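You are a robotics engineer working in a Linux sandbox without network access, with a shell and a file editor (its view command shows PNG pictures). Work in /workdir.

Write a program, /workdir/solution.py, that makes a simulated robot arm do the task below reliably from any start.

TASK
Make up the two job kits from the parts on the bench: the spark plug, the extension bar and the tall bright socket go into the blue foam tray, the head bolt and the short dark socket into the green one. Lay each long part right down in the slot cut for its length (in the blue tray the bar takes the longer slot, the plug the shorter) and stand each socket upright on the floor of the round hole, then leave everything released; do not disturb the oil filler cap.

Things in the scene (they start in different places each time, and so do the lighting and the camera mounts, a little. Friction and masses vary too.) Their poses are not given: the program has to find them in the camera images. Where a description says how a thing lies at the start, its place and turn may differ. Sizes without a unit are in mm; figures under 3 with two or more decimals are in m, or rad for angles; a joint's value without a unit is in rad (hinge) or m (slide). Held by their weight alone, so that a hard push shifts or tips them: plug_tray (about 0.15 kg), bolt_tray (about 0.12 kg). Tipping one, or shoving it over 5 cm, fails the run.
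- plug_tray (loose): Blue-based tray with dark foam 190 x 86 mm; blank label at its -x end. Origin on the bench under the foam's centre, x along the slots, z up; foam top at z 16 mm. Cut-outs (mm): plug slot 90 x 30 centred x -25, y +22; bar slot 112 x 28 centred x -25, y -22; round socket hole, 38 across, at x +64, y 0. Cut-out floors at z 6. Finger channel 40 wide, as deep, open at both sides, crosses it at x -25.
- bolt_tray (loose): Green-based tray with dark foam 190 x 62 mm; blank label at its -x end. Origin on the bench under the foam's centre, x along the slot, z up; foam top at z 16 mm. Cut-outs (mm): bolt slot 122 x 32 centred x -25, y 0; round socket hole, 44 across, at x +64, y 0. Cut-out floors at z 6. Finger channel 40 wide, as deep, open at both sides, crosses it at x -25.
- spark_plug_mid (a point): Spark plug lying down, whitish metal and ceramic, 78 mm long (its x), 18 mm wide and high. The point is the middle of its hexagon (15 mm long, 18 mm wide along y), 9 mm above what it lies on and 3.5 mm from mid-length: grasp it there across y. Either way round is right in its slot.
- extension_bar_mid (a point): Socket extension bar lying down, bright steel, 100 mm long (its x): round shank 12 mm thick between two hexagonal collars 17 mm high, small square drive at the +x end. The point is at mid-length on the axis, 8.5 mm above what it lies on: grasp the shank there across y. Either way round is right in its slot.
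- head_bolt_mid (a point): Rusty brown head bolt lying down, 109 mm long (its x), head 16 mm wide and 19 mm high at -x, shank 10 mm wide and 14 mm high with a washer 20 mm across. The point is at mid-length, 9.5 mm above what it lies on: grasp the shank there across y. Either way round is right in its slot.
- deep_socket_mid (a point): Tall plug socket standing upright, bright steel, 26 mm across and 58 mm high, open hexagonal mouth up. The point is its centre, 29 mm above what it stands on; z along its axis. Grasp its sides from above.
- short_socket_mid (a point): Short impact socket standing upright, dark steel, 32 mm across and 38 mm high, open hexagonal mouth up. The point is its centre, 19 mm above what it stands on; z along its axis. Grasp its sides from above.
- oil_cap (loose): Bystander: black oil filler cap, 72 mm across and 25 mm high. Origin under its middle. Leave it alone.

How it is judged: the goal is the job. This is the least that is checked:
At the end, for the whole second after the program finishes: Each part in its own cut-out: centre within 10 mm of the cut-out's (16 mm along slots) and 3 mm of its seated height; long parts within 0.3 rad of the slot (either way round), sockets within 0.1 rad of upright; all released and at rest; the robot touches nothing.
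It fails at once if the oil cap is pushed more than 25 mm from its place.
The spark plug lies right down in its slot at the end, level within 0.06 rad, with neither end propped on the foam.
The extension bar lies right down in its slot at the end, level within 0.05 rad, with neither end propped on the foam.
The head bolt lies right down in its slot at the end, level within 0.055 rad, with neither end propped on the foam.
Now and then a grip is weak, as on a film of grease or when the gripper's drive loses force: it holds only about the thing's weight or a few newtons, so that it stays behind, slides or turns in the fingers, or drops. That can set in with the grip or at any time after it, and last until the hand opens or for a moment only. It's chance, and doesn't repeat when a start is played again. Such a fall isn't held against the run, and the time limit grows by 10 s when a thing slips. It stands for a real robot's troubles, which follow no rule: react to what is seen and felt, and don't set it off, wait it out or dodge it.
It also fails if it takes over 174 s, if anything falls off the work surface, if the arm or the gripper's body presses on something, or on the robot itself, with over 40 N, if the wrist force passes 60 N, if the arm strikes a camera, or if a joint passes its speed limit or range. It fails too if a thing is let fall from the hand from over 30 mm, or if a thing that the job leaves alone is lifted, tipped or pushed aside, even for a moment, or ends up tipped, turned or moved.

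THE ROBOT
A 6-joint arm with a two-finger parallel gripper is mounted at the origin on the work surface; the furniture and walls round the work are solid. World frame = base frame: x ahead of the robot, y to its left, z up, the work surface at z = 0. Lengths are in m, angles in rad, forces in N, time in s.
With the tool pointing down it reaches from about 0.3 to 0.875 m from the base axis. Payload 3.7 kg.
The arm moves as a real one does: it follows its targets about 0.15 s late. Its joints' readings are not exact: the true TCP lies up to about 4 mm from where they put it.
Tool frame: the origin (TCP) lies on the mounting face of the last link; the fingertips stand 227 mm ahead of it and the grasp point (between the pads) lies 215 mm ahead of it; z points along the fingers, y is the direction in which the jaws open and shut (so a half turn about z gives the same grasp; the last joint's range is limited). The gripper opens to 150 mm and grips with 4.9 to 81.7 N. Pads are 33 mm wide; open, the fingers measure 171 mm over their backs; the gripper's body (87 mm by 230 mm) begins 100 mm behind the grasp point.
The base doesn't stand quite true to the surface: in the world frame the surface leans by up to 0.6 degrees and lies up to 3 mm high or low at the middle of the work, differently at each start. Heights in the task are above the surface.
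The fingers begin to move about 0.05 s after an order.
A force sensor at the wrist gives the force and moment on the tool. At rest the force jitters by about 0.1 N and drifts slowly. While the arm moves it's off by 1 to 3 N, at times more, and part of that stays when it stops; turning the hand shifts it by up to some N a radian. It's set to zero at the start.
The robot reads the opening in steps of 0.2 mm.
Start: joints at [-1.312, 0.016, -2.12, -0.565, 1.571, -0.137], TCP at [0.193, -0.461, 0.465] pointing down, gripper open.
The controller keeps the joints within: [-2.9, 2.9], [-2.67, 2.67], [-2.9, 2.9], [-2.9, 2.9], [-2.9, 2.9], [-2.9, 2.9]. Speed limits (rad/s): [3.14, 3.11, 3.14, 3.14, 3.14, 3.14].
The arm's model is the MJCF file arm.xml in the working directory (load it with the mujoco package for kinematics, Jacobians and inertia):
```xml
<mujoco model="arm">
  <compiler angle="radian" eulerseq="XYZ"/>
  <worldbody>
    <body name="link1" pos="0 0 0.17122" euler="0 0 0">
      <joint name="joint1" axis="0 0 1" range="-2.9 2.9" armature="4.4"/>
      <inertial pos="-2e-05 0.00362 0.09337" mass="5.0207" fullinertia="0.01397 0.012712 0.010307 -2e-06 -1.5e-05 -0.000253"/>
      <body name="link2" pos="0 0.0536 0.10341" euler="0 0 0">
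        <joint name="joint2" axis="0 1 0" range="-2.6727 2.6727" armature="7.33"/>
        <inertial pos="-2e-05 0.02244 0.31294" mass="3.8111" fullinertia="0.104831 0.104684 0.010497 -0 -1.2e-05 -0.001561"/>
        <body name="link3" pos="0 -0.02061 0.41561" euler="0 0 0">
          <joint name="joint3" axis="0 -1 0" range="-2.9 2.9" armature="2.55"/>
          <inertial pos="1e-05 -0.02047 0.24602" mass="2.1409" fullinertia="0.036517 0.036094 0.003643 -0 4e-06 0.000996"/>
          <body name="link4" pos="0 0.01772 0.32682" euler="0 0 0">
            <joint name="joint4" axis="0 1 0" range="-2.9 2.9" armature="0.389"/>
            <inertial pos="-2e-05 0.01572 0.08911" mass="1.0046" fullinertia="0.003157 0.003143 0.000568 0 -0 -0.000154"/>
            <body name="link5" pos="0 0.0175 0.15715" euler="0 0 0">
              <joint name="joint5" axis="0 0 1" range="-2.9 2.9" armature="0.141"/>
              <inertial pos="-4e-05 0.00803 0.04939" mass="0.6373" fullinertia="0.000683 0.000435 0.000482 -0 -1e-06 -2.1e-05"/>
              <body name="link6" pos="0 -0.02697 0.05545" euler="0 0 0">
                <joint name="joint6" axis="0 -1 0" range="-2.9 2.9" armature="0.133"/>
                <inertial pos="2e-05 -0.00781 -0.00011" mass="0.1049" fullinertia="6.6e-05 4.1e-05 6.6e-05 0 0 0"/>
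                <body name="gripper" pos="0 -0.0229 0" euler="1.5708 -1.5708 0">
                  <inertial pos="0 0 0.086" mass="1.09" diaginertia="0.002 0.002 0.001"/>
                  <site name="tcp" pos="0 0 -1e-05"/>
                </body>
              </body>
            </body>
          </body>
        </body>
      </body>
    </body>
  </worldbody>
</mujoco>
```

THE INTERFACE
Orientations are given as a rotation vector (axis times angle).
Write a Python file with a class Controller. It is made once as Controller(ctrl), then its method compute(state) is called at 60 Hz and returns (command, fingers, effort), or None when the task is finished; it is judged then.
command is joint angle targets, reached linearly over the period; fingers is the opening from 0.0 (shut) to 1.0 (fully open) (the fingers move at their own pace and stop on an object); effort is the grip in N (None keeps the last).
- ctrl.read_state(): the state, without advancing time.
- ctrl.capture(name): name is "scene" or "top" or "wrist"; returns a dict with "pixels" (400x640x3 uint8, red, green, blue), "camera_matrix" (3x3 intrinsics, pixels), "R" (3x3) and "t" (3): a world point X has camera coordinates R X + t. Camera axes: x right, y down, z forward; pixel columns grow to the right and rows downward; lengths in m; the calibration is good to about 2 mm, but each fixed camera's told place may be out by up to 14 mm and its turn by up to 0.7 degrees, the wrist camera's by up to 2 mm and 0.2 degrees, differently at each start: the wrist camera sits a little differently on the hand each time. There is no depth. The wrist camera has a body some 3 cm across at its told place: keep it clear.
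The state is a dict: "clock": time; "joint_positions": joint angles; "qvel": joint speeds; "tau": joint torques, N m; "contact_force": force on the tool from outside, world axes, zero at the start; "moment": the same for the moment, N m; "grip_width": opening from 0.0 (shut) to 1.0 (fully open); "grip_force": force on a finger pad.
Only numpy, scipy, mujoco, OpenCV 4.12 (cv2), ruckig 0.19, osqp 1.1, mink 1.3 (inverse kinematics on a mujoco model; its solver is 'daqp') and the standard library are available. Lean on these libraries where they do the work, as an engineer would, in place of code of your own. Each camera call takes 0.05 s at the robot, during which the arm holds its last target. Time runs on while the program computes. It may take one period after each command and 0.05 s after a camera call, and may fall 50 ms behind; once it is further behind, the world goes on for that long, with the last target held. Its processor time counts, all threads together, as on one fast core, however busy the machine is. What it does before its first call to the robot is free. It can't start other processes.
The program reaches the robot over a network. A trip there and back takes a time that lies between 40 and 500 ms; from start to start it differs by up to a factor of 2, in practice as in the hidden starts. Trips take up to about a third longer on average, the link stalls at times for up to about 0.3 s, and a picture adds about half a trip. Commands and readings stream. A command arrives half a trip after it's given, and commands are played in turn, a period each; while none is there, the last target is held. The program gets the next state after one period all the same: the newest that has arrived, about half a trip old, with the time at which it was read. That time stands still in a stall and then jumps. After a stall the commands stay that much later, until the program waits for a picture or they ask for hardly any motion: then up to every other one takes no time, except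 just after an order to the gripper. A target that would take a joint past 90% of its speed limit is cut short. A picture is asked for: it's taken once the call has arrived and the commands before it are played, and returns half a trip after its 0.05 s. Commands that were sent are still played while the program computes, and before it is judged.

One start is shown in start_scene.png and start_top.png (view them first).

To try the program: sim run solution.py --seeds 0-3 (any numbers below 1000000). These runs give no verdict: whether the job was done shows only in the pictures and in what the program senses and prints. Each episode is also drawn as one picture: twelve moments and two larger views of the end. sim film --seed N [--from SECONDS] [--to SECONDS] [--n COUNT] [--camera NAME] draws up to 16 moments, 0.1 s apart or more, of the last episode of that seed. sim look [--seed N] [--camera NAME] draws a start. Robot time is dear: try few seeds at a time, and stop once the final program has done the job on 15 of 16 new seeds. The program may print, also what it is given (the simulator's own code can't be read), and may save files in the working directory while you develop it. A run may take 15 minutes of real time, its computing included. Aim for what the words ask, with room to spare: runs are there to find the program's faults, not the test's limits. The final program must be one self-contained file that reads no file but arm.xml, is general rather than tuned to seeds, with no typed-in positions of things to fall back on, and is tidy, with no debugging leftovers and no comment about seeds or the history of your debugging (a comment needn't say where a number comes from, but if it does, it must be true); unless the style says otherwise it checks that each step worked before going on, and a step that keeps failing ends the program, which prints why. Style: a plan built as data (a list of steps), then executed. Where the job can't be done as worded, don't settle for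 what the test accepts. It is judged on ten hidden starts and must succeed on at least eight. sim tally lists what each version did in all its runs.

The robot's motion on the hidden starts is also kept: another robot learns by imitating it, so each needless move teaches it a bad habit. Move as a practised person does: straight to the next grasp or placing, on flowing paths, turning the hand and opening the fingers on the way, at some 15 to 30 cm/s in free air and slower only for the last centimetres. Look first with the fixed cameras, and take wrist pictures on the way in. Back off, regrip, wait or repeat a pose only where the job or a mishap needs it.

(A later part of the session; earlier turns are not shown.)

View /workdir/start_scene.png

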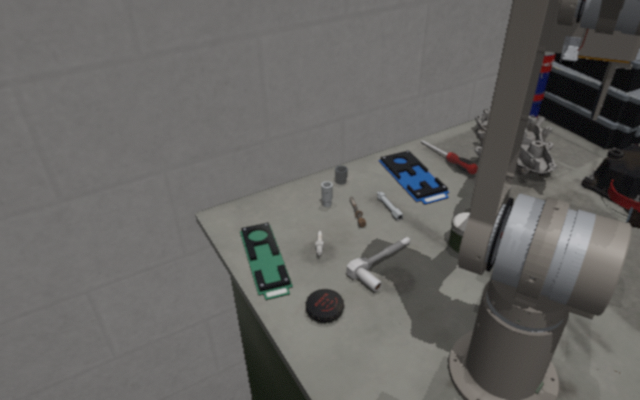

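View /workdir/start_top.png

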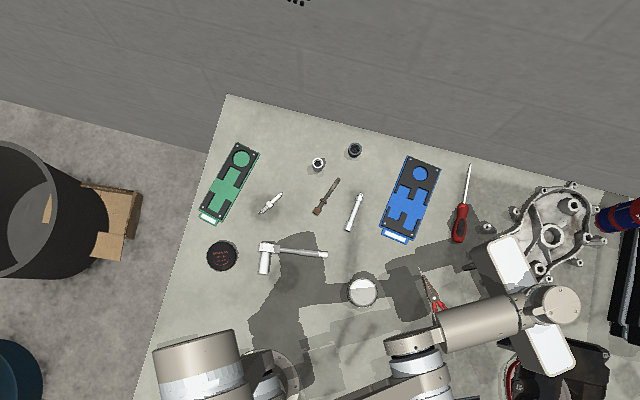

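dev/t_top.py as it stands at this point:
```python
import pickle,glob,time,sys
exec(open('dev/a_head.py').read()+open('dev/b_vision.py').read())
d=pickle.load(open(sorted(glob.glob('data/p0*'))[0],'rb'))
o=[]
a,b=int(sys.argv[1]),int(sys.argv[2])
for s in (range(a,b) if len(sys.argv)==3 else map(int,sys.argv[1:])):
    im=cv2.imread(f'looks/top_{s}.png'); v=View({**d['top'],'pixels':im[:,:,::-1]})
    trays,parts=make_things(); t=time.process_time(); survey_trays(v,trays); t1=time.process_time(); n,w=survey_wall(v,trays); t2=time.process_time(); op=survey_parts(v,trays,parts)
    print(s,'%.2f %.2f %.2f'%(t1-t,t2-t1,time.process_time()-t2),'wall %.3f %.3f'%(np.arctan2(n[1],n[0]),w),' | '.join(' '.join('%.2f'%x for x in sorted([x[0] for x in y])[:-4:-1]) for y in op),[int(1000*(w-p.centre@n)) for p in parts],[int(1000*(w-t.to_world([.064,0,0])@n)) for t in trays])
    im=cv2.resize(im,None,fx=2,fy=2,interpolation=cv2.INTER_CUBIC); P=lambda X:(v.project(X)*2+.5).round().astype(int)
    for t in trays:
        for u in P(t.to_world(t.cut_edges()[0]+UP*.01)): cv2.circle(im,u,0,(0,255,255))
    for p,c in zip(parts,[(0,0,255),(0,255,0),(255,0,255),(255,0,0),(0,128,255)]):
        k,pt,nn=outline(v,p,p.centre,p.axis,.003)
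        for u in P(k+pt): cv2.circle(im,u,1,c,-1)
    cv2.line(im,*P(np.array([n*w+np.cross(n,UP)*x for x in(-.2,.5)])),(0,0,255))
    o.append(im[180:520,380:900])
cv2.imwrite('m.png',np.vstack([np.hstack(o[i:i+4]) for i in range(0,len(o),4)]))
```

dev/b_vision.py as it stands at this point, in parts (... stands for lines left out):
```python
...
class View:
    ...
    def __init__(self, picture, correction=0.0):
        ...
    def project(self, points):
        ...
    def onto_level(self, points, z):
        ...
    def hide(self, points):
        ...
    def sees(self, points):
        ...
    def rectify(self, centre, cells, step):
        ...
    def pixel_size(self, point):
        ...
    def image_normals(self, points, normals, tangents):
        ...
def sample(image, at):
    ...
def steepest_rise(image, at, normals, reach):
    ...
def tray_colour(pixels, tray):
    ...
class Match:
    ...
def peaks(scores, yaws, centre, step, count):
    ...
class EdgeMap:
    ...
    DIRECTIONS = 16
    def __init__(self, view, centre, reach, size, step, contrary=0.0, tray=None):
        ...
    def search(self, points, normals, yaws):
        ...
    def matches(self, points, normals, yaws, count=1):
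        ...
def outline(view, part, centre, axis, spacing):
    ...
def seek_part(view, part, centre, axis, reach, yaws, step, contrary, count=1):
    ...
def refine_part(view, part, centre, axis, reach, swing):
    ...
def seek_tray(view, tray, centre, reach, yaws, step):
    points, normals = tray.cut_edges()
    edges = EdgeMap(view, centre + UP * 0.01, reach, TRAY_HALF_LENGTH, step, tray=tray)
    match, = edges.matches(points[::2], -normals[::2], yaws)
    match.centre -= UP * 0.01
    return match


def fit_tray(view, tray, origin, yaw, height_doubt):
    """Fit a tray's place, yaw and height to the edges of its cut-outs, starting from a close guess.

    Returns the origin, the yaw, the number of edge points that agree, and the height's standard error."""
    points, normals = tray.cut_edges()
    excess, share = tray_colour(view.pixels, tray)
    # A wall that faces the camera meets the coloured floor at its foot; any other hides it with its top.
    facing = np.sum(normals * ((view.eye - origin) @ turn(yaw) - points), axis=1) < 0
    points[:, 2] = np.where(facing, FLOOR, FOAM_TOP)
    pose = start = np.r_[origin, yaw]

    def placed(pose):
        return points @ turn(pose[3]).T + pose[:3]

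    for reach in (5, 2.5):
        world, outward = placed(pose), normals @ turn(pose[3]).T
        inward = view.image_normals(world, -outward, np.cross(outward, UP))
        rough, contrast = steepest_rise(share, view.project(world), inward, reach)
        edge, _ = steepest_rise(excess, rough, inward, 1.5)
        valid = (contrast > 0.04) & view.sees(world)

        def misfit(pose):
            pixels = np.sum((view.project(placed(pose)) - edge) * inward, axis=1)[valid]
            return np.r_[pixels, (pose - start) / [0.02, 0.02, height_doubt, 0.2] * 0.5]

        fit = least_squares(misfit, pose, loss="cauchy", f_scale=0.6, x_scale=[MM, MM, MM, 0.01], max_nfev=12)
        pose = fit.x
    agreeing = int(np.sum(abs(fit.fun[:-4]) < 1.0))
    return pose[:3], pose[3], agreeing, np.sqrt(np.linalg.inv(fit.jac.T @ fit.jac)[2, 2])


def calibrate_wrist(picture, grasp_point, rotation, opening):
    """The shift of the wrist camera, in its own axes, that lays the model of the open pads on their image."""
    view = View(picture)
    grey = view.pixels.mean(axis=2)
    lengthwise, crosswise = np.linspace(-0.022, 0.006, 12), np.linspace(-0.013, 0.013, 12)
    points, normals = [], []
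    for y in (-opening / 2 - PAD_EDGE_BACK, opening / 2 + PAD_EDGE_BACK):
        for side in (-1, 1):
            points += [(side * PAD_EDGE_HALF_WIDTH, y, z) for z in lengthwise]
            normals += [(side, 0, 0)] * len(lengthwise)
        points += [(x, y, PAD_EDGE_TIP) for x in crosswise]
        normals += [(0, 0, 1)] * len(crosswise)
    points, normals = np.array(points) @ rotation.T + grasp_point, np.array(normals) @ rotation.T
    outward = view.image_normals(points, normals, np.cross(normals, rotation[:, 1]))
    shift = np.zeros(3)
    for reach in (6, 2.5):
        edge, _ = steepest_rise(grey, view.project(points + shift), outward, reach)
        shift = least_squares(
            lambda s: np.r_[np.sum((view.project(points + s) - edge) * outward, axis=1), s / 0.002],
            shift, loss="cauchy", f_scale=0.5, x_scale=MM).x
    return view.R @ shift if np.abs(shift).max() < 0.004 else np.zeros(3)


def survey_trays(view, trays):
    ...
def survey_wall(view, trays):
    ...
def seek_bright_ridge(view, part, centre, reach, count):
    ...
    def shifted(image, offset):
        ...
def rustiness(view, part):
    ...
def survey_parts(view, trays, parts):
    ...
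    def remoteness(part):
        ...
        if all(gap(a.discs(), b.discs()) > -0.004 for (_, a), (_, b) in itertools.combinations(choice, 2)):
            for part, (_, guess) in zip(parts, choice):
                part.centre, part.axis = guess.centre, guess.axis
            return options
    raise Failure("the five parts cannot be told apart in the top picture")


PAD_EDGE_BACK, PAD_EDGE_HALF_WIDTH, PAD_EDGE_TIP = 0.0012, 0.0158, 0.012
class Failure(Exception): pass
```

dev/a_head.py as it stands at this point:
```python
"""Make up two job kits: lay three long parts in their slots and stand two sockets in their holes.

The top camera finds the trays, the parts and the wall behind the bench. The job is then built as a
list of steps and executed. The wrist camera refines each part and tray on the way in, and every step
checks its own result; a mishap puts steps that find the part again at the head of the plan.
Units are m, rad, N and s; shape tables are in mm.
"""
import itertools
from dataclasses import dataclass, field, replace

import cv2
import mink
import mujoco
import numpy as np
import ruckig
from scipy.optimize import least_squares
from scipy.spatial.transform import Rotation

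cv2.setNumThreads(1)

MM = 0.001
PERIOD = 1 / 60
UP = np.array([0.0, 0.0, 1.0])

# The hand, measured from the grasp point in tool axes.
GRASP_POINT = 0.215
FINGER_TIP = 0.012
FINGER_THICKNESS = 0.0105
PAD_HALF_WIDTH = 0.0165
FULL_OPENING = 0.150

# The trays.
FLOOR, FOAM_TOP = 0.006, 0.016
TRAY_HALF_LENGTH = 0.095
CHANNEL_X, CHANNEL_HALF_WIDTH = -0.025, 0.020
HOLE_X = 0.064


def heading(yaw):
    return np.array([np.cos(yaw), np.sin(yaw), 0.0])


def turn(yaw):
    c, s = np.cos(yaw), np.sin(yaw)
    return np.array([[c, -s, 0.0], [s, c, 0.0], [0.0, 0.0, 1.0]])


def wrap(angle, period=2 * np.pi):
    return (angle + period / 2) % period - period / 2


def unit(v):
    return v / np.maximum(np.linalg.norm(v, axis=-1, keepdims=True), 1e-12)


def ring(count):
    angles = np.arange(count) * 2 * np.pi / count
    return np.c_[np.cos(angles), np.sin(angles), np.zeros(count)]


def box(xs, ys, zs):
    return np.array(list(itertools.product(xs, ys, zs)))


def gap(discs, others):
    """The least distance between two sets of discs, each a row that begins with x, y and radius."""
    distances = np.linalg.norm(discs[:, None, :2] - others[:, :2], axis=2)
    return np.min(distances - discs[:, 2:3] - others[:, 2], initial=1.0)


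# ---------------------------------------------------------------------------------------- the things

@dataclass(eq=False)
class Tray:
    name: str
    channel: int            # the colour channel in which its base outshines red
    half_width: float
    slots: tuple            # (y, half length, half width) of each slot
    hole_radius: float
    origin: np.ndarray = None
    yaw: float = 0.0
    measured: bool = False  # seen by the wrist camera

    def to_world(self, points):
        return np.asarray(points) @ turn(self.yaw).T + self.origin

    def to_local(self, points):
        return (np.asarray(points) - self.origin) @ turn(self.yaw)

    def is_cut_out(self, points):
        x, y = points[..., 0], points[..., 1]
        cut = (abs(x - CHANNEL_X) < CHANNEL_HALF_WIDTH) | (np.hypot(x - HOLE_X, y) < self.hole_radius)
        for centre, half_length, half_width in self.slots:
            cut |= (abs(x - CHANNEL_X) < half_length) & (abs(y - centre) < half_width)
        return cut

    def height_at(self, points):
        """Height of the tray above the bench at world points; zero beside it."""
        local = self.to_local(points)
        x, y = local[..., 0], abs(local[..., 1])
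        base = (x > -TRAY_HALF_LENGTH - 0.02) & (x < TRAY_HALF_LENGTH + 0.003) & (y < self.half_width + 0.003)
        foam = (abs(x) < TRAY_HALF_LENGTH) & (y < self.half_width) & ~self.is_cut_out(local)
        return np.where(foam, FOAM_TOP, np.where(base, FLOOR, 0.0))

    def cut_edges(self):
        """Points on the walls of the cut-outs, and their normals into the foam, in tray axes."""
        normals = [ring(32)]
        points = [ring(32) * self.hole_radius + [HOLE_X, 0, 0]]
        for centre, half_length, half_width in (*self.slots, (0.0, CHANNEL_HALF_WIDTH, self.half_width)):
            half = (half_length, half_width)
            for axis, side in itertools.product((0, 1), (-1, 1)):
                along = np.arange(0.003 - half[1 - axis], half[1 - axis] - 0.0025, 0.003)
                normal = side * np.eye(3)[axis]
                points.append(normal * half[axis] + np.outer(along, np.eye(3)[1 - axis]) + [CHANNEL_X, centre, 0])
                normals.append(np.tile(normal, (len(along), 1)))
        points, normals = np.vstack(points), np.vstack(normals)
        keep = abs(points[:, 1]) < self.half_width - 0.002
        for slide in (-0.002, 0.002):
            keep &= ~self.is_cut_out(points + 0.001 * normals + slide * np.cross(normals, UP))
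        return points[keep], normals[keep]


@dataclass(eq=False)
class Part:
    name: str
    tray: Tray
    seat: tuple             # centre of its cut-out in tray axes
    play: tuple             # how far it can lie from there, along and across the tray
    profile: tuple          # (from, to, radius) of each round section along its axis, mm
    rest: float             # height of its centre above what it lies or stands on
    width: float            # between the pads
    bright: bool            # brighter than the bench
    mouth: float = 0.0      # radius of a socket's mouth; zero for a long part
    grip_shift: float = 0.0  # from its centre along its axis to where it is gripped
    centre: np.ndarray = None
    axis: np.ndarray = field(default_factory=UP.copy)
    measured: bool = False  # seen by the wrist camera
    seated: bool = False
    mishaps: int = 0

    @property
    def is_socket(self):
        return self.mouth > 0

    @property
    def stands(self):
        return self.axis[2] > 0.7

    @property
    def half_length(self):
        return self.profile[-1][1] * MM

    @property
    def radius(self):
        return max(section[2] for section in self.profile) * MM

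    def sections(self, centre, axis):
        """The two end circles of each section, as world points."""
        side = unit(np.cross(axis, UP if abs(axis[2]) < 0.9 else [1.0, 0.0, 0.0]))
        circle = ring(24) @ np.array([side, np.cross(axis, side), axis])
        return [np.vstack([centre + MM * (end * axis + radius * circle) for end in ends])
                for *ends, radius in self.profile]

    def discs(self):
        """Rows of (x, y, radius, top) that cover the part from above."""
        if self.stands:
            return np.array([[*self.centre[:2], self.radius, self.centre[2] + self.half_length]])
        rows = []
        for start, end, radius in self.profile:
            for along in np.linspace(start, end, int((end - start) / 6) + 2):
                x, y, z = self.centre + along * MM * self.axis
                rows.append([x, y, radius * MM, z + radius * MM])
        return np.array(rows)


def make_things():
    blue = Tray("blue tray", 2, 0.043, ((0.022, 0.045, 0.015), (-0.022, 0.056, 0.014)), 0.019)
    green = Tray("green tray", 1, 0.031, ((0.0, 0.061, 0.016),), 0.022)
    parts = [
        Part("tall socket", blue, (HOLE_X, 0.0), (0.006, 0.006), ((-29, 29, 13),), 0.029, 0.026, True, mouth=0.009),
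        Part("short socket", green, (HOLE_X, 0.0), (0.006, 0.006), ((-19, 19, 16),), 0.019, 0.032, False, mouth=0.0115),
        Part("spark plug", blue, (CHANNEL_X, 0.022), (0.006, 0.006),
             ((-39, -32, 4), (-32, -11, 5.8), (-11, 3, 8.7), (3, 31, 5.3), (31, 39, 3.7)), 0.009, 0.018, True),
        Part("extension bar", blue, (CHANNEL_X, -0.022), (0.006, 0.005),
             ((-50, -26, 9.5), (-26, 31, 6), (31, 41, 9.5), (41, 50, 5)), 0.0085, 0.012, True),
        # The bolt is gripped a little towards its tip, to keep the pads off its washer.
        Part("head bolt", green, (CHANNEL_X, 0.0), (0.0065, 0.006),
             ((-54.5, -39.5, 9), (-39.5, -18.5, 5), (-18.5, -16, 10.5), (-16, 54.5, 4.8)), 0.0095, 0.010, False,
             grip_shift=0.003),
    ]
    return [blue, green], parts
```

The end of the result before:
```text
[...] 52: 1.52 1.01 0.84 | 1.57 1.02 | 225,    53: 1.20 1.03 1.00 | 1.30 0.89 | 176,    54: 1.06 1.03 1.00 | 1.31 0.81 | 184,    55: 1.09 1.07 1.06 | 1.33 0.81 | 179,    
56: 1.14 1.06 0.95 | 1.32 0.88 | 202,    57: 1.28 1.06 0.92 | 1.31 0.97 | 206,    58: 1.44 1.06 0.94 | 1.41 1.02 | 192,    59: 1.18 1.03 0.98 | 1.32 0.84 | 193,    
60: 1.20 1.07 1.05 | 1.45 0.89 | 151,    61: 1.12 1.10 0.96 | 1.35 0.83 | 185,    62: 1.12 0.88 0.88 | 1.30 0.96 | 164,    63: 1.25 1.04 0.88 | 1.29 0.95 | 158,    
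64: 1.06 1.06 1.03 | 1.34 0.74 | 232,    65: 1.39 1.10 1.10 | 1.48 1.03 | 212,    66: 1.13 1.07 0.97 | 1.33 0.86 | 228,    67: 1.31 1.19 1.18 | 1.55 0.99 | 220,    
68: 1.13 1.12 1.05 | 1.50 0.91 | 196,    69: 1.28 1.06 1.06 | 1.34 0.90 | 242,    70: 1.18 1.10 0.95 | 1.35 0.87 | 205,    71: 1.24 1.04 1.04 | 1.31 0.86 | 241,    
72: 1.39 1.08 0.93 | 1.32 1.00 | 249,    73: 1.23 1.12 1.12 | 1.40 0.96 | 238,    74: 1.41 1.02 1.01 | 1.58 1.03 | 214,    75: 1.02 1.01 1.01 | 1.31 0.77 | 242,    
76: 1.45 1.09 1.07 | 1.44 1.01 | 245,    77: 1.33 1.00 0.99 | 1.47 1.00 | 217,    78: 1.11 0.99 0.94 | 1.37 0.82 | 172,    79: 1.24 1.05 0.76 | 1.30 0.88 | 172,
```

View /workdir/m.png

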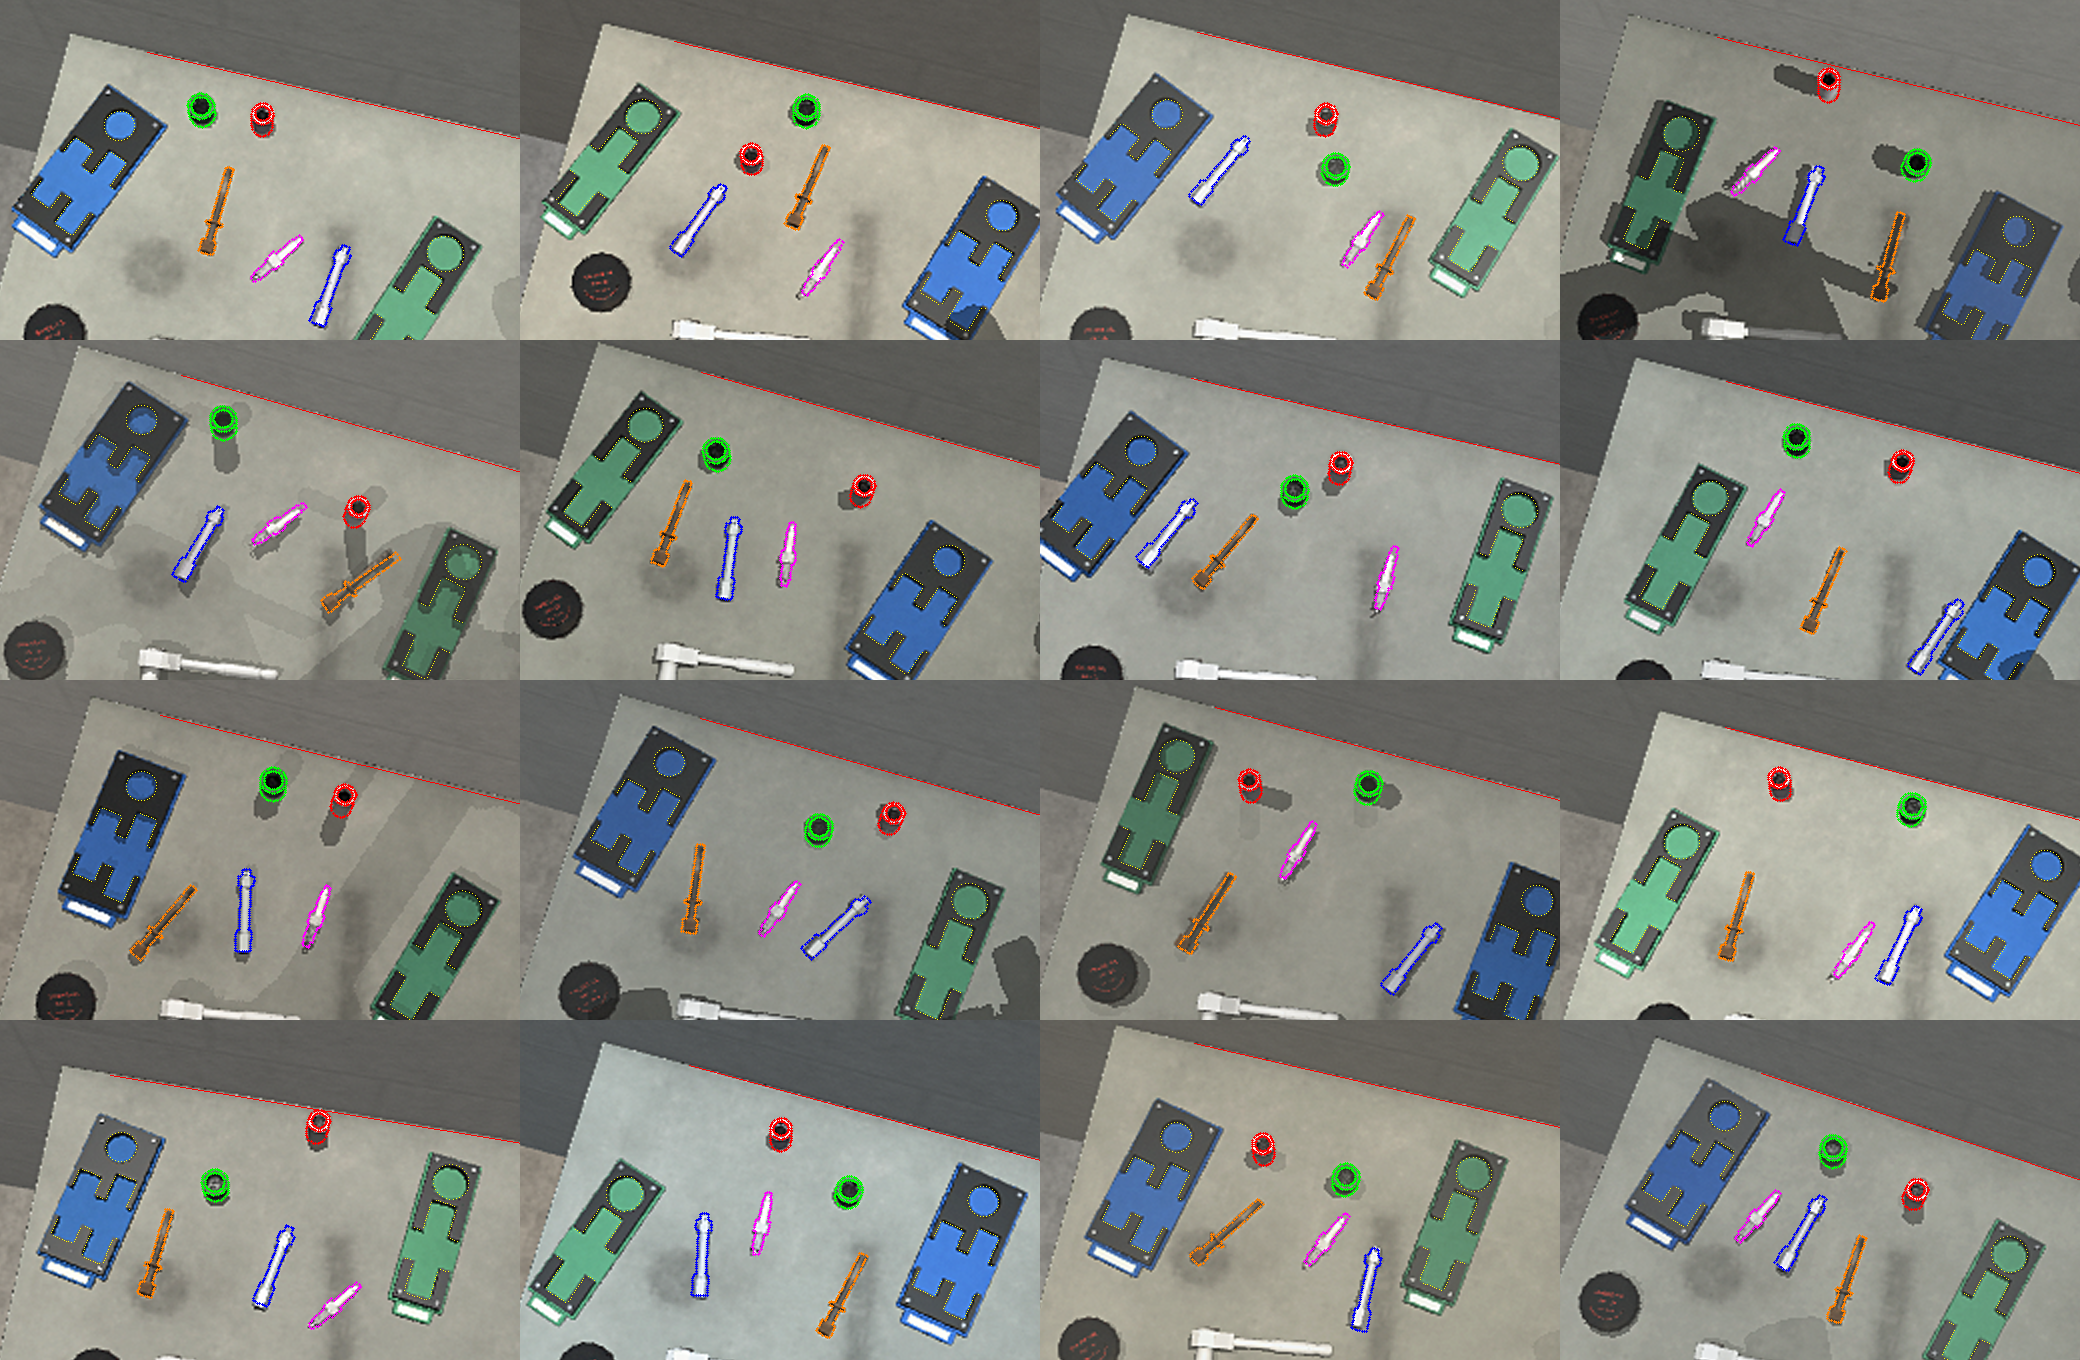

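```bash
cd /workdir; python - <<'E'
s=open('dev/b_vision.py').read()
s=s[:s.index("PAD_EDGE_BACK, PAD_EDGE_HALF_WIDTH, PAD_EDGE_TIP =")]
a=s.index("    pose = start = np.r_[origin, yaw]"); b=s.index("def calibrate_wrist")
s=s[:a]+'''    fitted = start = np.r_[origin, yaw, EDGE_BLEED]
    doubt = np.array([0.02, 0.02, 0.02, 0.2, 0.5])

    def placed(values):
        return points @ turn(values[3]).T + values[:3]

    for reach in (5, 2.5):
        world, outward = placed(fitted), normals @ turn(fitted[3]).T
        inward = view.image_normals(world, -outward, np.cross(outward, UP))
        rough, contrast = steepest_rise(share, view.project(world), inward, reach)
        edge, _ = steepest_rise(excess, rough, inward, 1.5)
        valid = (contrast > 0.04) & view.sees(world)

        def misfit(values):
            pixels = np.sum((view.project(placed(values)) - edge) * inward, axis=1) - values[4]
            return np.r_[pixels[valid], 0.5 * (values - start) / doubt]

        fit = least_squares(misfit, fitted, loss="cauchy", f_scale=0.6, x_scale=doubt, max_nfev=12)
        fitted = fit.x
    agreeing = int(np.sum(abs(fit.fun[:-len(start)]) < 1.0))
    return fitted[:3], fitted[3], agreeing, 0.5 * np.sqrt(np.linalg.pinv(fit.jac.T @ fit.jac)[2, 2])


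'''+s[b:]
s=s.replace("def fit_tray(view, tray, origin, yaw, height_doubt):","def fit_tray(view, tray, origin, yaw):")
open('dev/b_vision.py','w').write(s)
s=open('dev/a_head.py').read()
s=s.replace("FULL_OPENING = 0.150\n",'''FULL_OPENING = 0.150
BODY_HALF_DEPTH, BODY_HALF_LENGTH, BODY_START = 0.0435, 0.115, -0.100
CAMERA_RADIUS = 0.02

# How the hand and the trays appear to the wrist camera.
PAD_EDGE_BACK, PAD_EDGE_HALF_WIDTH, PAD_EDGE_TIP = 0.0012, 0.0158, 0.012  # the dark face of a pad
HIDDEN_FROM_ROW = 283   # the hand's body fills the picture below this row
EDGE_BLEED = 0.45       # pixels by which a tray's colour spreads over the dark foam

# How the arm works.
GRIP_FORCE = 18.0
FREE_SPEED, NEAR_SPEED = 0.28, 0.05
ACCELERATION, JERK = 0.9, 6.0
TIP_CLEARANCE = 0.003   # under the fingertips at a grasp
PASS_CLEARANCE = 0.018  # over whatever is passed on the way
WALL_CLEARANCE = 0.018
TOUCH_FORCE, COLLISION_FORCE = 7.0, 22.0
GOOD_MATCH = 0.33
MISHAPS_PER_PART = 4
''')
s=s.replace("def heading(yaw):",'''class Failure(Exception):
    """The job cannot go on."""


class Mishap(Exception):
    """A step did not work; the part has to be found and fetched again."""


def heading(yaw):''')
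s=s.replace("    measured: bool = False  # seen by the wrist camera\n\n    def to_world","    heights: list = field(default_factory=list)  # (x, y, bench height, standard error) from wrist pictures\n\n    def to_world")
s=s.replace("    measured: bool = False  # seen by the wrist camera\n    seated","    seated")
open('dev/a_head.py','w').write(s)
E
cat > dev/c_ctrl.py <<'E'
# -------------------------------------------------------------------------------------------- motion
# A pose of the hand is (x, y, z, yaw, lean): the grasp point, the heading of the tool's x axis, and
# the angle by which the hand leans back from that heading.

def hand_rotation(pose):
    return Rotation.from_euler("ZYX", [pose[3], -pose[4], np.pi]).as_matrix()


def hand_to_world(pose, points):
    return points @ hand_rotation(pose).T + pose[:3]


def world_to_hand(pose, points):
    return (points - pose[:3]) @ hand_rotation(pose)


def fingertip_drop(lean):
    """How far the fingers reach below the grasp point."""
    return FINGER_TIP * np.cos(lean) + PAD_HALF_WIDTH * abs(np.sin(lean))


def finger_boxes(opening):
    return [box((-PAD_HALF_WIDTH, PAD_HALF_WIDTH), side * (opening / 2 + np.array([0, FINGER_THICKNESS])),
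                (BODY_START, FINGER_TIP)) for side in (-1, 1)]


def progress(distance, gentle_end=0.0):
    """Distance covered after each period of a smooth move; its last gentle_end metres are slow."""
    if distance < 1e-5:
        return np.array([distance])
    stages = [(distance, 0.0, FREE_SPEED)]
    if gentle_end:
        stages = [(distance, 0.0, NEAR_SPEED)]
        if distance > gentle_end + 0.006:
            stages.insert(0, (distance - gentle_end, 0.98 * NEAR_SPEED, FREE_SPEED))
    order, covered = ruckig.InputParameter(1), []
    order.max_acceleration, order.max_jerk = [ACCELERATION], [JERK]
    time = PERIOD
    for position, end_speed, top_speed in stages:
        order.target_position, order.target_velocity, order.max_velocity = [position], [end_speed], [top_speed]
        trajectory = ruckig.Trajectory(1)
        ruckig.Ruckig(1).calculate(order, trajectory)
        while time < trajectory.duration:
            covered.append(trajectory.at_time(time)[0][0])
            time += PERIOD
        time -= trajectory.duration
        order.current_position, order.current_velocity = [position], [end_speed]
    return np.array([*covered, distance])


def arc(start, end, summit, leave_at, enter_at, gentle_end=0.0):
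    """Poses of one flowing move that rises to summit, crosses over and sinks to the end.

    The three overlap: the crossing begins as the hand passes the height leave_at and is over by the
    time it has sunk to enter_at."""
    summit = max(summit, start[2], end[2])
    crossing = (end - start) * [1, 1, 0, 1, 1]
    length = max(np.linalg.norm(crossing[:2]), 0.18 * abs(crossing[3]), 0.3 * abs(crossing[4]), 1e-6)
    rise, cross, sink = progress(summit - start[2]), progress(length), progress(summit - end[2], gentle_end)
    # The first and last millimetre of the crossing take long and may overlap with the rest.
    cross_from = max(np.searchsorted(rise, min(leave_at, summit) - start[2] - 1e-6) - np.searchsorted(cross, MM), 0)
    crossed = cross_from + np.searchsorted(cross, length - MM)
    sink_from = max(crossed - np.searchsorted(sink, summit - enter_at), len(rise) - 6, 0)
    count = max(len(rise), cross_from + len(cross), sink_from + len(sink))

    def played(covered, first):
        return np.r_[np.zeros(first), covered, np.full(count - first - len(covered), covered[-1])]

    poses = start + np.outer(played(cross, cross_from) / length, crossing)
    poses[:, 2] += played(rise, 0) - played(sink, sink_from)
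    return poses


class Arm:
    """Kinematics, the commands being streamed, and what the arm feels."""

    def __init__(self):
        self.model = mujoco.MjModel.from_xml_path("arm.xml")
        self.data = mujoco.MjData(self.model)
        self.configuration = mink.Configuration(self.model)
        self.task = mink.FrameTask("tcp", "site", position_cost=1.0, orientation_cost=1.0)
        self.state = self.joints = self.pose = None
        self.opening = FULL_OPENING

    def start(self, state):
        self.state, self.joints = state, np.array(state["joint_positions"])
        self.configuration.update(self.joints)
        point, rotation = self.measured()
        self.pose = np.r_[point, np.arctan2(rotation[1, 0], rotation[0, 0]), 0.0]

    def measured(self):
        """The grasp point and the tool's rotation, by the joints' readings."""
        self.data.qpos[:] = self.state["joint_positions"]
        mujoco.mj_kinematics(self.model, self.data)
        rotation = self.data.site("tcp").xmat.reshape(3, 3).copy()
        return self.data.site("tcp").xpos + GRASP_POINT * rotation[:, 2], rotation

    @property
    def width(self):
        return self.state["grip_width"] * FULL_OPENING

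    @property
    def force(self):
        return np.array(self.state["contact_force"])

    def command(self, pose):
        rotation = hand_rotation(pose)
        self.task.set_target(mink.SE3.from_rotation_and_translation(
            mink.SO3.from_matrix(rotation), pose[:3] - GRASP_POINT * rotation[:, 2]))
        for _ in range(2):
            velocity = mink.solve_ik(self.configuration, [self.task], 1.0, "daqp", damping=1e-6)
            self.configuration.integrate_inplace(velocity, 1.0)
        self.pose, self.joints = pose, self.configuration.q.copy()

    def follow(self, poses, lost=None, touch=COLLISION_FORCE):
        """Play a path. Returns "lost" after braking once lost() is true, "touch" after backing off to
        where the hand was when it felt more than the force touch, and None at the path's end."""
        free = self.force
        for index, pose in enumerate(poses):
            self.command(pose)
            yield
            felt = self.force - free
            if felt[2] > touch or np.linalg.norm(felt) > COLLISION_FORCE:
                point, _ = self.measured()
                back = poses[np.linalg.norm(poses[:index + 1, :3] - point, axis=1).argmin()]
                for pose in np.linspace(pose, back, 6)[1:]:
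                    self.command(pose)
                    yield
                return "touch"
            if lost and lost():
                for later in index + np.cumsum(np.linspace(1, 0, 16)):
                    self.command(np.array([np.interp(later, np.arange(len(poses)), column) for column in poses.T]))
                    yield
                return "lost"
            free = free + 0.03 * felt
        return None

    def wait(self, done, seconds):
        """Hold still until done() or for so many seconds; returns done()."""
        for _ in range(round(seconds / PERIOD)):
            if done():
                break
            yield
        return done()


# ------------------------------------------------------------------------------------------- the job

@dataclass
class Step:
    action: str
    part: Part = None


def fetch(part):
    return [Step(action, part) for action in ("approach", "grasp", "carry", "set_down", "release")]


@dataclass
class Grasp:
    pose: np.ndarray
    opening: float
    cost: float


class Controller:
    def __init__(self, ctrl):
        self.robot, self.arm = ctrl, Arm()
        self.trays, self.parts = make_things()
        self.held = None            # the part in the hand
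        self.in_hand = None         # its centre and its axis in tool axes
        self.grasp_plan = None
        self.picked_from = None     # the point of the bench that the held part was taken from
        self.wall_normal = self.wall_distance = None
        self.registered = False     # whether the top camera's offset from the wrist camera is known
        self.arm.start(ctrl.read_state())
        self.picture = ctrl.capture("wrist")
        point, rotation = self.arm.measured()
        self.correction = calibrate_wrist(self.picture, point, rotation, self.arm.width)
        self.mount = {"R": self.picture["R"] @ rotation, "t": self.picture["R"] @ point + self.picture["t"]}
        self.hand_points = np.vstack([
            box((-BODY_HALF_DEPTH, BODY_HALF_DEPTH), (-BODY_HALF_LENGTH, BODY_HALF_LENGTH), (BODY_START, -GRASP_POINT)),
            -self.mount["R"].T @ self.mount["t"] + box(*[(-CAMERA_RADIUS, CAMERA_RADIUS)] * 3)])
        self.plan = [Step("survey")]
        self.execution = self.execute()

    def compute(self, state):
        self.arm.state = state
        try:
            next(self.execution)
        except StopIteration:
            return None
        except Failure as failure:
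            print(f"Stopped: {failure}.")
            return None
        return self.arm.joints, self.arm.opening / FULL_OPENING, GRIP_FORCE

    def execute(self):
        while self.plan:
            step = self.plan.pop(0)
            try:
                yield from getattr(self, step.action)(step.part) or ()
            except Mishap as mishap:
                print(f"{self.arm.state['clock']:.1f} s, {step.action} {step.part.name}: {mishap}.")
                self.replan(step.part, mishap)
        print("Both kits are made up.")

    def replan(self, part, mishap):
        part.seated = False
        part.mishaps += 1
        if part.mishaps > MISHAPS_PER_PART:
            raise Failure(f"the {part.name} failed {part.mishaps} times; last, {mishap}")
        others = [step for step in self.plan if step.part is not part]
        self.plan = [Step("let_go", part), Step("find", part), *fetch(part), *others]

    # ---- what is where

    def bench(self, point):
        """Height of the bench under a point: a nearly level plane through the heights measured at the trays."""
        middle = np.mean([tray.origin[:2] for tray in self.trays], axis=0)
        rows, heights = list(np.diag([1 / 0.005, 1 / 0.007, 1 / 0.007])), [0.0] * 3
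        for x, y, z, error in itertools.chain(*(tray.heights for tray in self.trays)):
            rows.append(np.r_[1, [x, y] - middle] / error)
            heights.append(z / error)
        return np.r_[1, point[:2] - middle] @ np.linalg.lstsq(np.array(rows), heights, rcond=None)[0]

    def relief(self, points, without=None):
        """Height above the bench of the trays and the parts at world points."""
        height = np.maximum(*(tray.height_at(points) for tray in self.trays))
        for part in self.parts:
            if part is not without and part is not self.held:
                discs = part.discs()
                inside = np.linalg.norm(points[:, None, :2] - discs[:, :2], axis=2) < discs[:, 2]
                height = np.maximum(height, (inside * (discs[:, 3] - self.bench(part.centre))).max(axis=1))
        return height

    def settle(self, part, centre, axis):
        """Centre and axis of a part that rests at this place and heading on the bench or on a tray."""
        def under(points):
            return np.maximum(*(tray.height_at(points) for tray in self.trays))

        level = self.bench(centre)
        if axis[2] > 0.7:
            return np.r_[centre[:2], level + under(centre) + part.rest], UP
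        flat = unit(axis * [1, 1, 0])
        along = np.linspace(-1, 1, 21) * (part.half_length - 0.003)
        ground = under(centre + np.outer(along, flat))
        slopes = np.array(sorted(np.linspace(-0.3, 0.3, 31), key=abs))
        heights = (ground - np.outer(slopes, along)).max(axis=1)
        rest = part.radius if part.is_socket else part.rest
        return np.r_[centre[:2], level + heights.min() + rest], unit(flat + slopes[heights.argmin()] * UP)

    def wall_room(self, pose):
        """How much more than WALL_CLEARANCE the hand's body and the camera keep from the wall."""
        margin = WALL_CLEARANCE if self.registered else WALL_CLEARANCE + 0.03
        return self.wall_distance - (hand_to_world(pose, self.hand_points) @ self.wall_normal).max() - margin

    def least_lean(self, point, yaw):
        for lean in np.arange(0, 0.51, 0.05):
            if self.wall_room(np.r_[point, yaw, lean]) > 0:
                return lean
        return None

    @property
    def wall_yaw(self):
        return np.arctan2(self.wall_normal[1], self.wall_normal[0])

    def hand_yaws(self, point, yaw):
        """The headings yaw and yaw + pi, as far as the last joint can give them at this point."""
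        radial = np.arctan2(point[1], point[0])
        return [radial + offset for offset in wrap(yaw + np.array([0, np.pi]) - radial) if abs(offset) < 2.6]

    def held_pose(self, pose):
        centre, axis = self.in_hand
        return hand_to_world(pose, centre), hand_rotation(pose) @ axis

    def held_points(self):
        return np.vstack(self.held.sections(*self.in_hand)) if self.held else np.empty((0, 3))

    # ---- looking

    def hide_hand(self, view, to_view, opening, with_load):
        view.clear[HIDDEN_FROM_ROW:] = 0
        for points in finger_boxes(opening) + ([self.held_points()] if with_load and self.held else []):
            view.hide(to_view(points))

    def look(self):
        """Take a wrist picture and refit the trays in it. Returns the view and the trays that fitted."""
        self.picture = self.robot.capture("wrist")
        return self.read_picture()

    def picture_pose(self):
        """The hand's pose at the instant of the last wrist picture."""
        rotation = self.picture["R"].T @ self.mount["R"]
        point = self.picture["R"].T @ (self.mount["t"] - self.picture["t"])
        return np.r_[point, np.arctan2(rotation[1, 0], rotation[0, 0]), np.arcsin(rotation[2, 0])]

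    def read_picture(self):
        pose = self.picture_pose()
        bare, view = View(self.picture, self.correction), View(self.picture, self.correction)
        for each in (bare, view):
            self.hide_hand(each, lambda points: hand_to_world(pose, points), self.arm.opening or self.arm.width,
                           each is view)
        for part in self.parts:
            if part.seated:
                view.hide(np.vstack(part.sections(part.centre, part.axis)))
        return bare, [tray for tray in self.trays if self.measure_tray(view, tray)]

    def measure_tray(self, view, tray):
        if view.sees(tray.to_world(tray.cut_edges()[0] + FLOOR * UP)).sum() < 40:
            return False
        match = seek_tray(view, tray, tray.origin, 0.018 if self.registered else 0.04,
                          tray.yaw + np.linspace(-0.06, 0.06, 5), 0.0015)
        origin, yaw, agreeing, error = fit_tray(view, tray, match.centre, match.yaw)
        if match.score < 0.35 or agreeing < 35:
            return False
        # The fit is sure of the line of sight to what it saw, and less so of the distance along it.
        tray.heights.append((*origin, np.hypot(error, 0.0007)))
        edges = tray.cut_edges()[0] @ turn(yaw).T + origin
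        seen = edges[view.sees(edges)].mean(axis=0)
        origin = origin + view.onto_level(seen, self.bench(seen)) - seen
        self.register(origin - tray.origin)
        tray.origin, tray.yaw = origin, yaw
        return True

    def register(self, shift):
        """Move all that the top camera saw by the first shift that the wrist camera measures."""
        if not self.registered:
            self.registered = True
            shift = shift * [1, 1, 0]
            self.wall_distance += shift @ self.wall_normal
            for tray in self.trays:
                tray.origin = tray.origin + shift
            for part in self.parts:
                part.centre = part.centre + shift

    def viewpoint(self, target, points, opening, share):
        """The pose on the way to the target from which that share of the points is in sight."""
        view = View({**self.picture, **self.mount}, self.correction)
        self.hide_hand(view, lambda hand: hand, opening, True)
        height = max(target[2] + 0.045, self.passing_height(target, target))

        def cost(pose):
            detour = np.linalg.norm(pose[:2] - self.arm.pose[:2]) + 1.15 * np.linalg.norm(pose[:2] - target[:2])
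            unseen = max(share - view.sees(world_to_hand(pose, points)).mean(), 0)
            return detour + 0.4 * unseen + 10 * max(-self.wall_room(pose), 0)

        pose = min((np.r_[(target[:3] + radius * way)[:2], height, target[3:]]
                    for radius in (0.025, 0.05, 0.075) for way in ring(16)), key=cost)
        pose[2] = max(height, self.passing_height(pose, target))
        return pose

    # ---- moving

    def passing_height(self, start, end):
        """Height of the grasp point at which the fingers and their load clear all between two poses."""
        shape = np.vstack([box((-PAD_HALF_WIDTH, PAD_HALF_WIDTH), (-0.04, 0.04), (FINGER_TIP,)), self.held_points()])
        hang = max(pose[2] - hand_to_world(pose, shape)[:, 2].min() for pose in (start, end))
        count = int(np.linalg.norm((end - start)[:2]) / 0.015) + 2
        swept = np.vstack([hand_to_world(pose, shape[::3]) for pose in np.linspace(start, end, count)])
        swept = np.c_[swept[:, :2], np.full(len(swept), 0.02)]
        tops = [part.discs()[:, 3].max() for part in self.parts
                if part is not self.held and gap(part.discs(), swept) < 0]
        return max([self.bench(end) + FOAM_TOP + FLOOR, *tops]) + PASS_CLEARANCE + hang

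    def travel(self, end, opening=None):
        """Move through free air; the fingers take the opening once they are clear."""
        start = self.arm.pose
        clear = self.passing_height(start, start) - PASS_CLEARANCE + 0.004
        summit = self.passing_height(start, end)
        poses = arc(start, end, summit, max(clear, summit - 0.03), summit if end[2] < summit else end[2] + 0.004)

        def lost():
            if opening is not None and self.arm.pose[2] > min(clear + 0.02, poses[:, 2].max() - MM):
                self.arm.opening = opening
            return self.has_lost_load()

        outcome = yield from self.arm.follow(poses, lost)
        if outcome:
            raise Mishap("it slipped from the fingers" if outcome == "lost" else "the hand ran into something")

    def descend(self, end):
        """Swing in over the end pose and sink to it, slowly at last. Returns what cut that short, if anything."""
        start = self.arm.pose
        enter = self.passing_height(end, end) - PASS_CLEARANCE + 0.008
        enter = max(enter, self.passing_height(start, end) - PASS_CLEARANCE)
        poses = arc(start, end, start[2], start[2], enter, gentle_end=0.012)
        settling = np.tile(end, (7, 1))
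        return (yield from self.arm.follow(np.vstack([poses, settling]), self.has_lost_load, TOUCH_FORCE))

    def has_lost_load(self):
        return self.held is not None and self.arm.width < 0.55 * self.held.width

    # ---- choosing poses

    def plan_grasp(self, part):
        """The grasp that needs the least turning and leaning and leaves the fingers the most room."""
        if part.stands:
            yaws = self.wall_yaw + np.linspace(-1.2, 1.2, 13)
            point = part.centre
        else:
            point = part.centre + part.grip_shift * part.axis
            yaws = self.hand_yaws(point, np.arctan2(part.axis[1], part.axis[0]))
        hole = part.tray.to_world([*part.seat, FLOOR + part.rest])
        level = self.bench(point)
        footprint = box(np.linspace(-1, 1, 7) * (PAD_HALF_WIDTH + 0.001), np.linspace(-1, 1, 4), (0,))
        footprint[:, 1] *= FINGER_THICKNESS / 2 + 0.002
        grasps = []
        for yaw in yaws:
            lean = self.least_lean(point, yaw)
            if lean is None:
                continue
            if part.stands:
                lean = max(lean, self.least_lean(hole + 0.015 * self.wall_normal, self.wall_yaw) or 0.0)
                lowest = part.centre[2] - part.rest + (0.022 if part.half_length > 0.025 else 0.016)
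            else:
                lowest = part.centre[2] - part.rest + TIP_CLEARANCE
            for play in (0.009, 0.006, 0.003):
                middle = np.array([0, part.width / 2 + play + FINGER_THICKNESS / 2, 0])
                fingers = np.vstack([footprint + middle, footprint - middle]) @ turn(yaw).T + point
                tips = max(lowest, level + self.relief(fingers, part).max() + TIP_CLEARANCE - MM)
                cost = (abs(yaw - self.arm.pose[3]) + 0.5 * abs(yaw - part.tray.yaw) + 3 * lean
                        + 300 * (tips - lowest) + 100 * (0.009 - play))
                pose = np.r_[point[:2], tips + fingertip_drop(lean), yaw, lean]
                grasps.append(Grasp(pose, part.width + 2 * play, cost))
        if not grasps:
            raise Failure(f"the {part.name} is too near the wall for the hand")
        return min(grasps, key=lambda grasp: grasp.cost)

    def placing_pose(self, part):
        """The pose that seats the held part, with the fingers in the tray's channel for a long one."""
        tray, (centre, axis), now = part.tray, self.in_hand, self.arm.pose
        seat = tray.to_world([*part.seat, 0.0])
        # The bench is better known by now than it was when the part was taken from it.
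        seat[2] = self.bench(seat) + FLOOR + part.rest + 0.0007 - (self.bench(self.picked_from) - self.picked_from[2])
        if part.is_socket:
            yaws = np.r_[now[3], self.wall_yaw + np.linspace(-0.8, 0.8, 17)]
        else:
            yaws = self.hand_yaws(seat, tray.yaw)
        poses = []
        for yaw in yaws:
            pose = np.r_[seat, yaw, self.grasp_plan.pose[4]]
            offset = hand_rotation(pose) @ centre
            if not part.is_socket:
                # The part has more play in its slot than the fingers have in the channel.
                along = offset @ heading(yaw)
                offset -= heading(yaw) * np.clip(0.65 * along, -0.003, 0.003)
            pose[:3] -= offset
            poses.append(pose)
        return min(poses, key=lambda pose: abs(pose[3] - now[3]) + 1000 * max(-self.wall_room(pose), 0))

    # ---- the steps

    def survey(self, _):
        """Find everything from above and plan the job: sockets first, as they stand in the way, by the shortest route."""
        view = View(self.robot.capture("top"))
        survey_trays(view, self.trays)
        self.wall_normal, self.wall_distance = survey_wall(view, self.trays)
        survey_parts(view, self.trays, self.parts)
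        self.read_picture()
        for tray in self.trays:
            tray.heights.clear()

        def route(order):
            stops = [self.arm.pose[:3], *(stop for part in order for stop in (part.centre, part.tray.origin))]
            return np.linalg.norm(np.diff(stops, axis=0), axis=1).sum()

        orders = (order for order in itertools.permutations(self.parts) if order[0].is_socket and order[1].is_socket)
        self.plan = [step for part in min(orders, key=route) for step in fetch(part)] + [Step("withdraw")]

    def approach(self, part):
        """Go most of the way to the part and measure it."""
        grasp = self.plan_grasp(part)
        margin = ring(8) * (part.radius + 0.008)
        points = np.vstack([part.centre + end * part.half_length * part.axis + margin for end in (-1, 0, 1)])
        yield from self.travel(self.viewpoint(grasp.pose, points, grasp.opening, 1.0), grasp.opening)
        view, _ = self.look()
        centre, axis = self.settle(part, part.centre, part.axis)
        reach = 0.022 if self.registered else 0.04
        score, centre, axis = max(
            (refine_part(view, part, centre, guess, reach, 0.2) for guess in ([axis] if part.stands else [axis, -axis])),
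            key=lambda found: found[0])
        if score < GOOD_MATCH:
            raise Mishap("it is not where it was expected")
        self.register(centre - part.centre)
        part.centre, part.axis = self.settle(part, centre, axis)

    def grasp(self, part):
        self.grasp_plan = self.plan_grasp(part)
        self.arm.opening = self.grasp_plan.opening
        if (yield from self.descend(self.grasp_plan.pose)) and self.arm.pose[2] > self.grasp_plan.pose[2] + 0.005:
            raise Mishap("the fingers met something on the way down")
        self.arm.opening = 0.0
        yield from self.arm.wait(lambda: self.arm.state["grip_force"] > 0.7 * GRIP_FORCE, 0.9)
        if not 0.7 * part.width < self.arm.width < part.width + 0.012:
            raise Mishap(f"the fingers closed to {self.arm.width / MM:.0f} mm")
        # Closing has centred the part between the pads and turned it square to them.
        pose = self.arm.pose
        self.held = part
        self.in_hand = world_to_hand(pose, part.centre) * [1, 0, 1], unit(part.axis @ hand_rotation(pose) * [1, 0, 1])
        self.picked_from = np.r_[part.centre[:2], self.bench(part.centre)]

    def carry(self, part):
        """Go most of the way to the tray; measure the tray, and the part in the hand."""
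        tray = part.tray
        edges = tray.cut_edges()[0][::3]
        edges = edges[abs(edges[:, 0] - part.seat[0]) < 0.07] + FLOOR * UP
        yield from self.travel(self.viewpoint(self.placing_pose(part), tray.to_world(edges), self.arm.width, 0.7))
        view, measured = self.look()
        pose = self.picture_pose()
        score, centre, _ = refine_part(view, part, *self.held_pose(pose), 0.012, 0.05)
        self.note(score, world_to_hand(pose, centre) - self.in_hand[0], tray in measured)

    def note(self, *a):
        pass

    def set_down(self, part):
        target = self.placing_pose(part)
        outcome = yield from self.descend(target)
        if outcome == "lost":
            raise Mishap("it slipped from the fingers")
        if self.arm.pose[2] > target[2] + 0.006:
            raise Mishap("it met something above the floor of its cut-out")

    def release(self, part):
        """Open the fingers and see that the part lies in its cut-out."""
        part.centre, part.axis = self.settle(part, *self.held_pose(self.arm.pose))
        width = self.arm.width
        self.arm.opening = width + 0.012
        if not (yield from self.arm.wait(lambda: self.arm.width > width + 0.003, 1.5)):
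            raise Failure("the fingers do not open")
        self.held, part.seated = None, True
        view, _ = self.look()
        self.check_seated(view, part)

    def check_seated(self, view, part):
        score, part.centre, part.axis = refine_part(view, part, part.centre, part.axis, 0.012, 0.1)
        ends = part.centre + np.outer([-1, 1], part.axis) * part.half_length * (not part.is_socket)
        astray = abs(part.tray.to_local(np.vstack([part.centre, ends]))[:, :2] - part.seat)
        self.note(score, astray[0], astray[:, 1].max())
        if score < GOOD_MATCH or astray[0, 0] > part.play[0] + 0.0015 or astray[:, 1].max() > part.play[1] + 0.005:
            raise Mishap("it does not lie in its cut-out")

    def withdraw(self, _):
        start = self.arm.pose
        end = start + np.r_[0.08 * UP, 0, 0]
        yield from self.arm.follow(arc(start, end, end[2], end[2], end[2]))

    def let_go(self, part):
        raise Failure("todo")
        yield
E
cat > dev/z_log.py <<'E'


import pickle as _pk, time as _tm
np.set_printoptions(precision=2,suppress=True,linewidth=160)
_Base=Controller
class _Spy:
    def __init__(s,c,o): s.c=c; s.o=o
    def read_state(s): return s.c.read_state()
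    def capture(s,n):
        p=s.c.capture(n); s.o.pics.append(dict(p,name=n,st=s.o.arm.state,step=s.o.cur,opening=s.o.arm.opening)); return p
_rp=refine_part; _ft=fit_tray
def refine_part(view,part,centre,axis,*a):
    r=_rp(view,part,centre,axis,*a); _me.fits.append((len(_me.pics)-1,part.name,r,centre,axis)); return r
def fit_tray(view,tray,*a):
    r=_ft(view,tray,*a); _me.tfits.append((len(_me.pics)-1,tray.name,r)); return r
class Controller(_Base):
    def __init__(s,c):
        global _me; _me=s
        s.pics=[];s.log=[];s.fits=[];s.tfits=[];s.cur=('init',None);s.notes=[]
        for a in [n for n in ('survey','approach','grasp','carry','set_down','release','withdraw','let_go','find','inspect','move_clear','stand_up') if hasattr(s,n)]:
            def w(p,a=a,f=getattr(s,a)):
                s.cur=(a,p.name if p else None); return f(p)
            setattr(s,a,w)
        super().__init__(_Spy(c,s))
    def note(s,*a):
        print('  %.1f'%s.arm.state['clock'],*s.cur,*[x*1000 if isinstance(x,np.ndarray) else round(float(x),4) for x in a])
    def compute(s,st):
        t=_tm.process_time()
        try: r=super().compute(st)
        except Exception:
            import traceback; print(traceback.format_exc()[-1500:]); r=None
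        s.log.append((st,s.arm.pose.copy(),s.arm.opening,s.cur,_tm.process_time()-t))
        if r is None:
            f=f'data/r_{int(_tm.time()*1000)%10**9}.pkl'; print(f)
            _pk.dump(dict(pics=s.pics,log=s.log,fits=s.fits,tfits=s.tfits,corr=s.correction,mount=s.mount,wall=(s.wall_normal,s.wall_distance),heights=[t.heights for t in s.trays]),open(f,'wb'))
        return r
E
cat > dev/build.sh <<'E'
cd /workdir; cat dev/a_head.py dev/b_vision.py dev/c_ctrl.py > solution.py; cat solution.py dev/z_log.py > dev/_run.py
E
sh dev/build.sh; sim run dev/_run.py --seeds 0
```

```text
seed 0: ran (35.1 s, 0.67 s of it while the program computed)
  peaks (forces smoothed over 0.04 s; joint_speed as a share of its limit): {'wrist_N': 2.54, 'joint_speed': 0.53}
  printed:
      5.9 carry tall socket 0.444 [ 0.52 -0.15 -0.  ] 1.0
      7.4 release tall socket 0.5049 [0.7  0.09] 0.0001
      12.2 carry short socket 0.5107 [0.3  0.62 0.11] 1.0
      13.8 release short socket 0.5213 [0.3  0.63] 0.0006
      18.6 carry spark plug 0.6966 [ 0.84 -0.39  0.  ] 1.0
      20.1 release spark plug 0.7665 [0.52 0.52] 0.0005
      24.7 carry head bolt 0.3606 [ 4.02  0.49 -0.  ] 1.0
      26.4 release head bolt 0.6392 [2.73 0.44] 0.0008
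      31.1 carry extension bar 0.5148 [-0.3 -0.4 -0. ] 1.0
      32.7 release extension bar 0.7304 [1.02 0.29] 0.0004
    Both kits are made up.
    data/r_225916922.pkl
seed 0 drawn, picture: /workdir/pics/film_10_0.png
1 run
```

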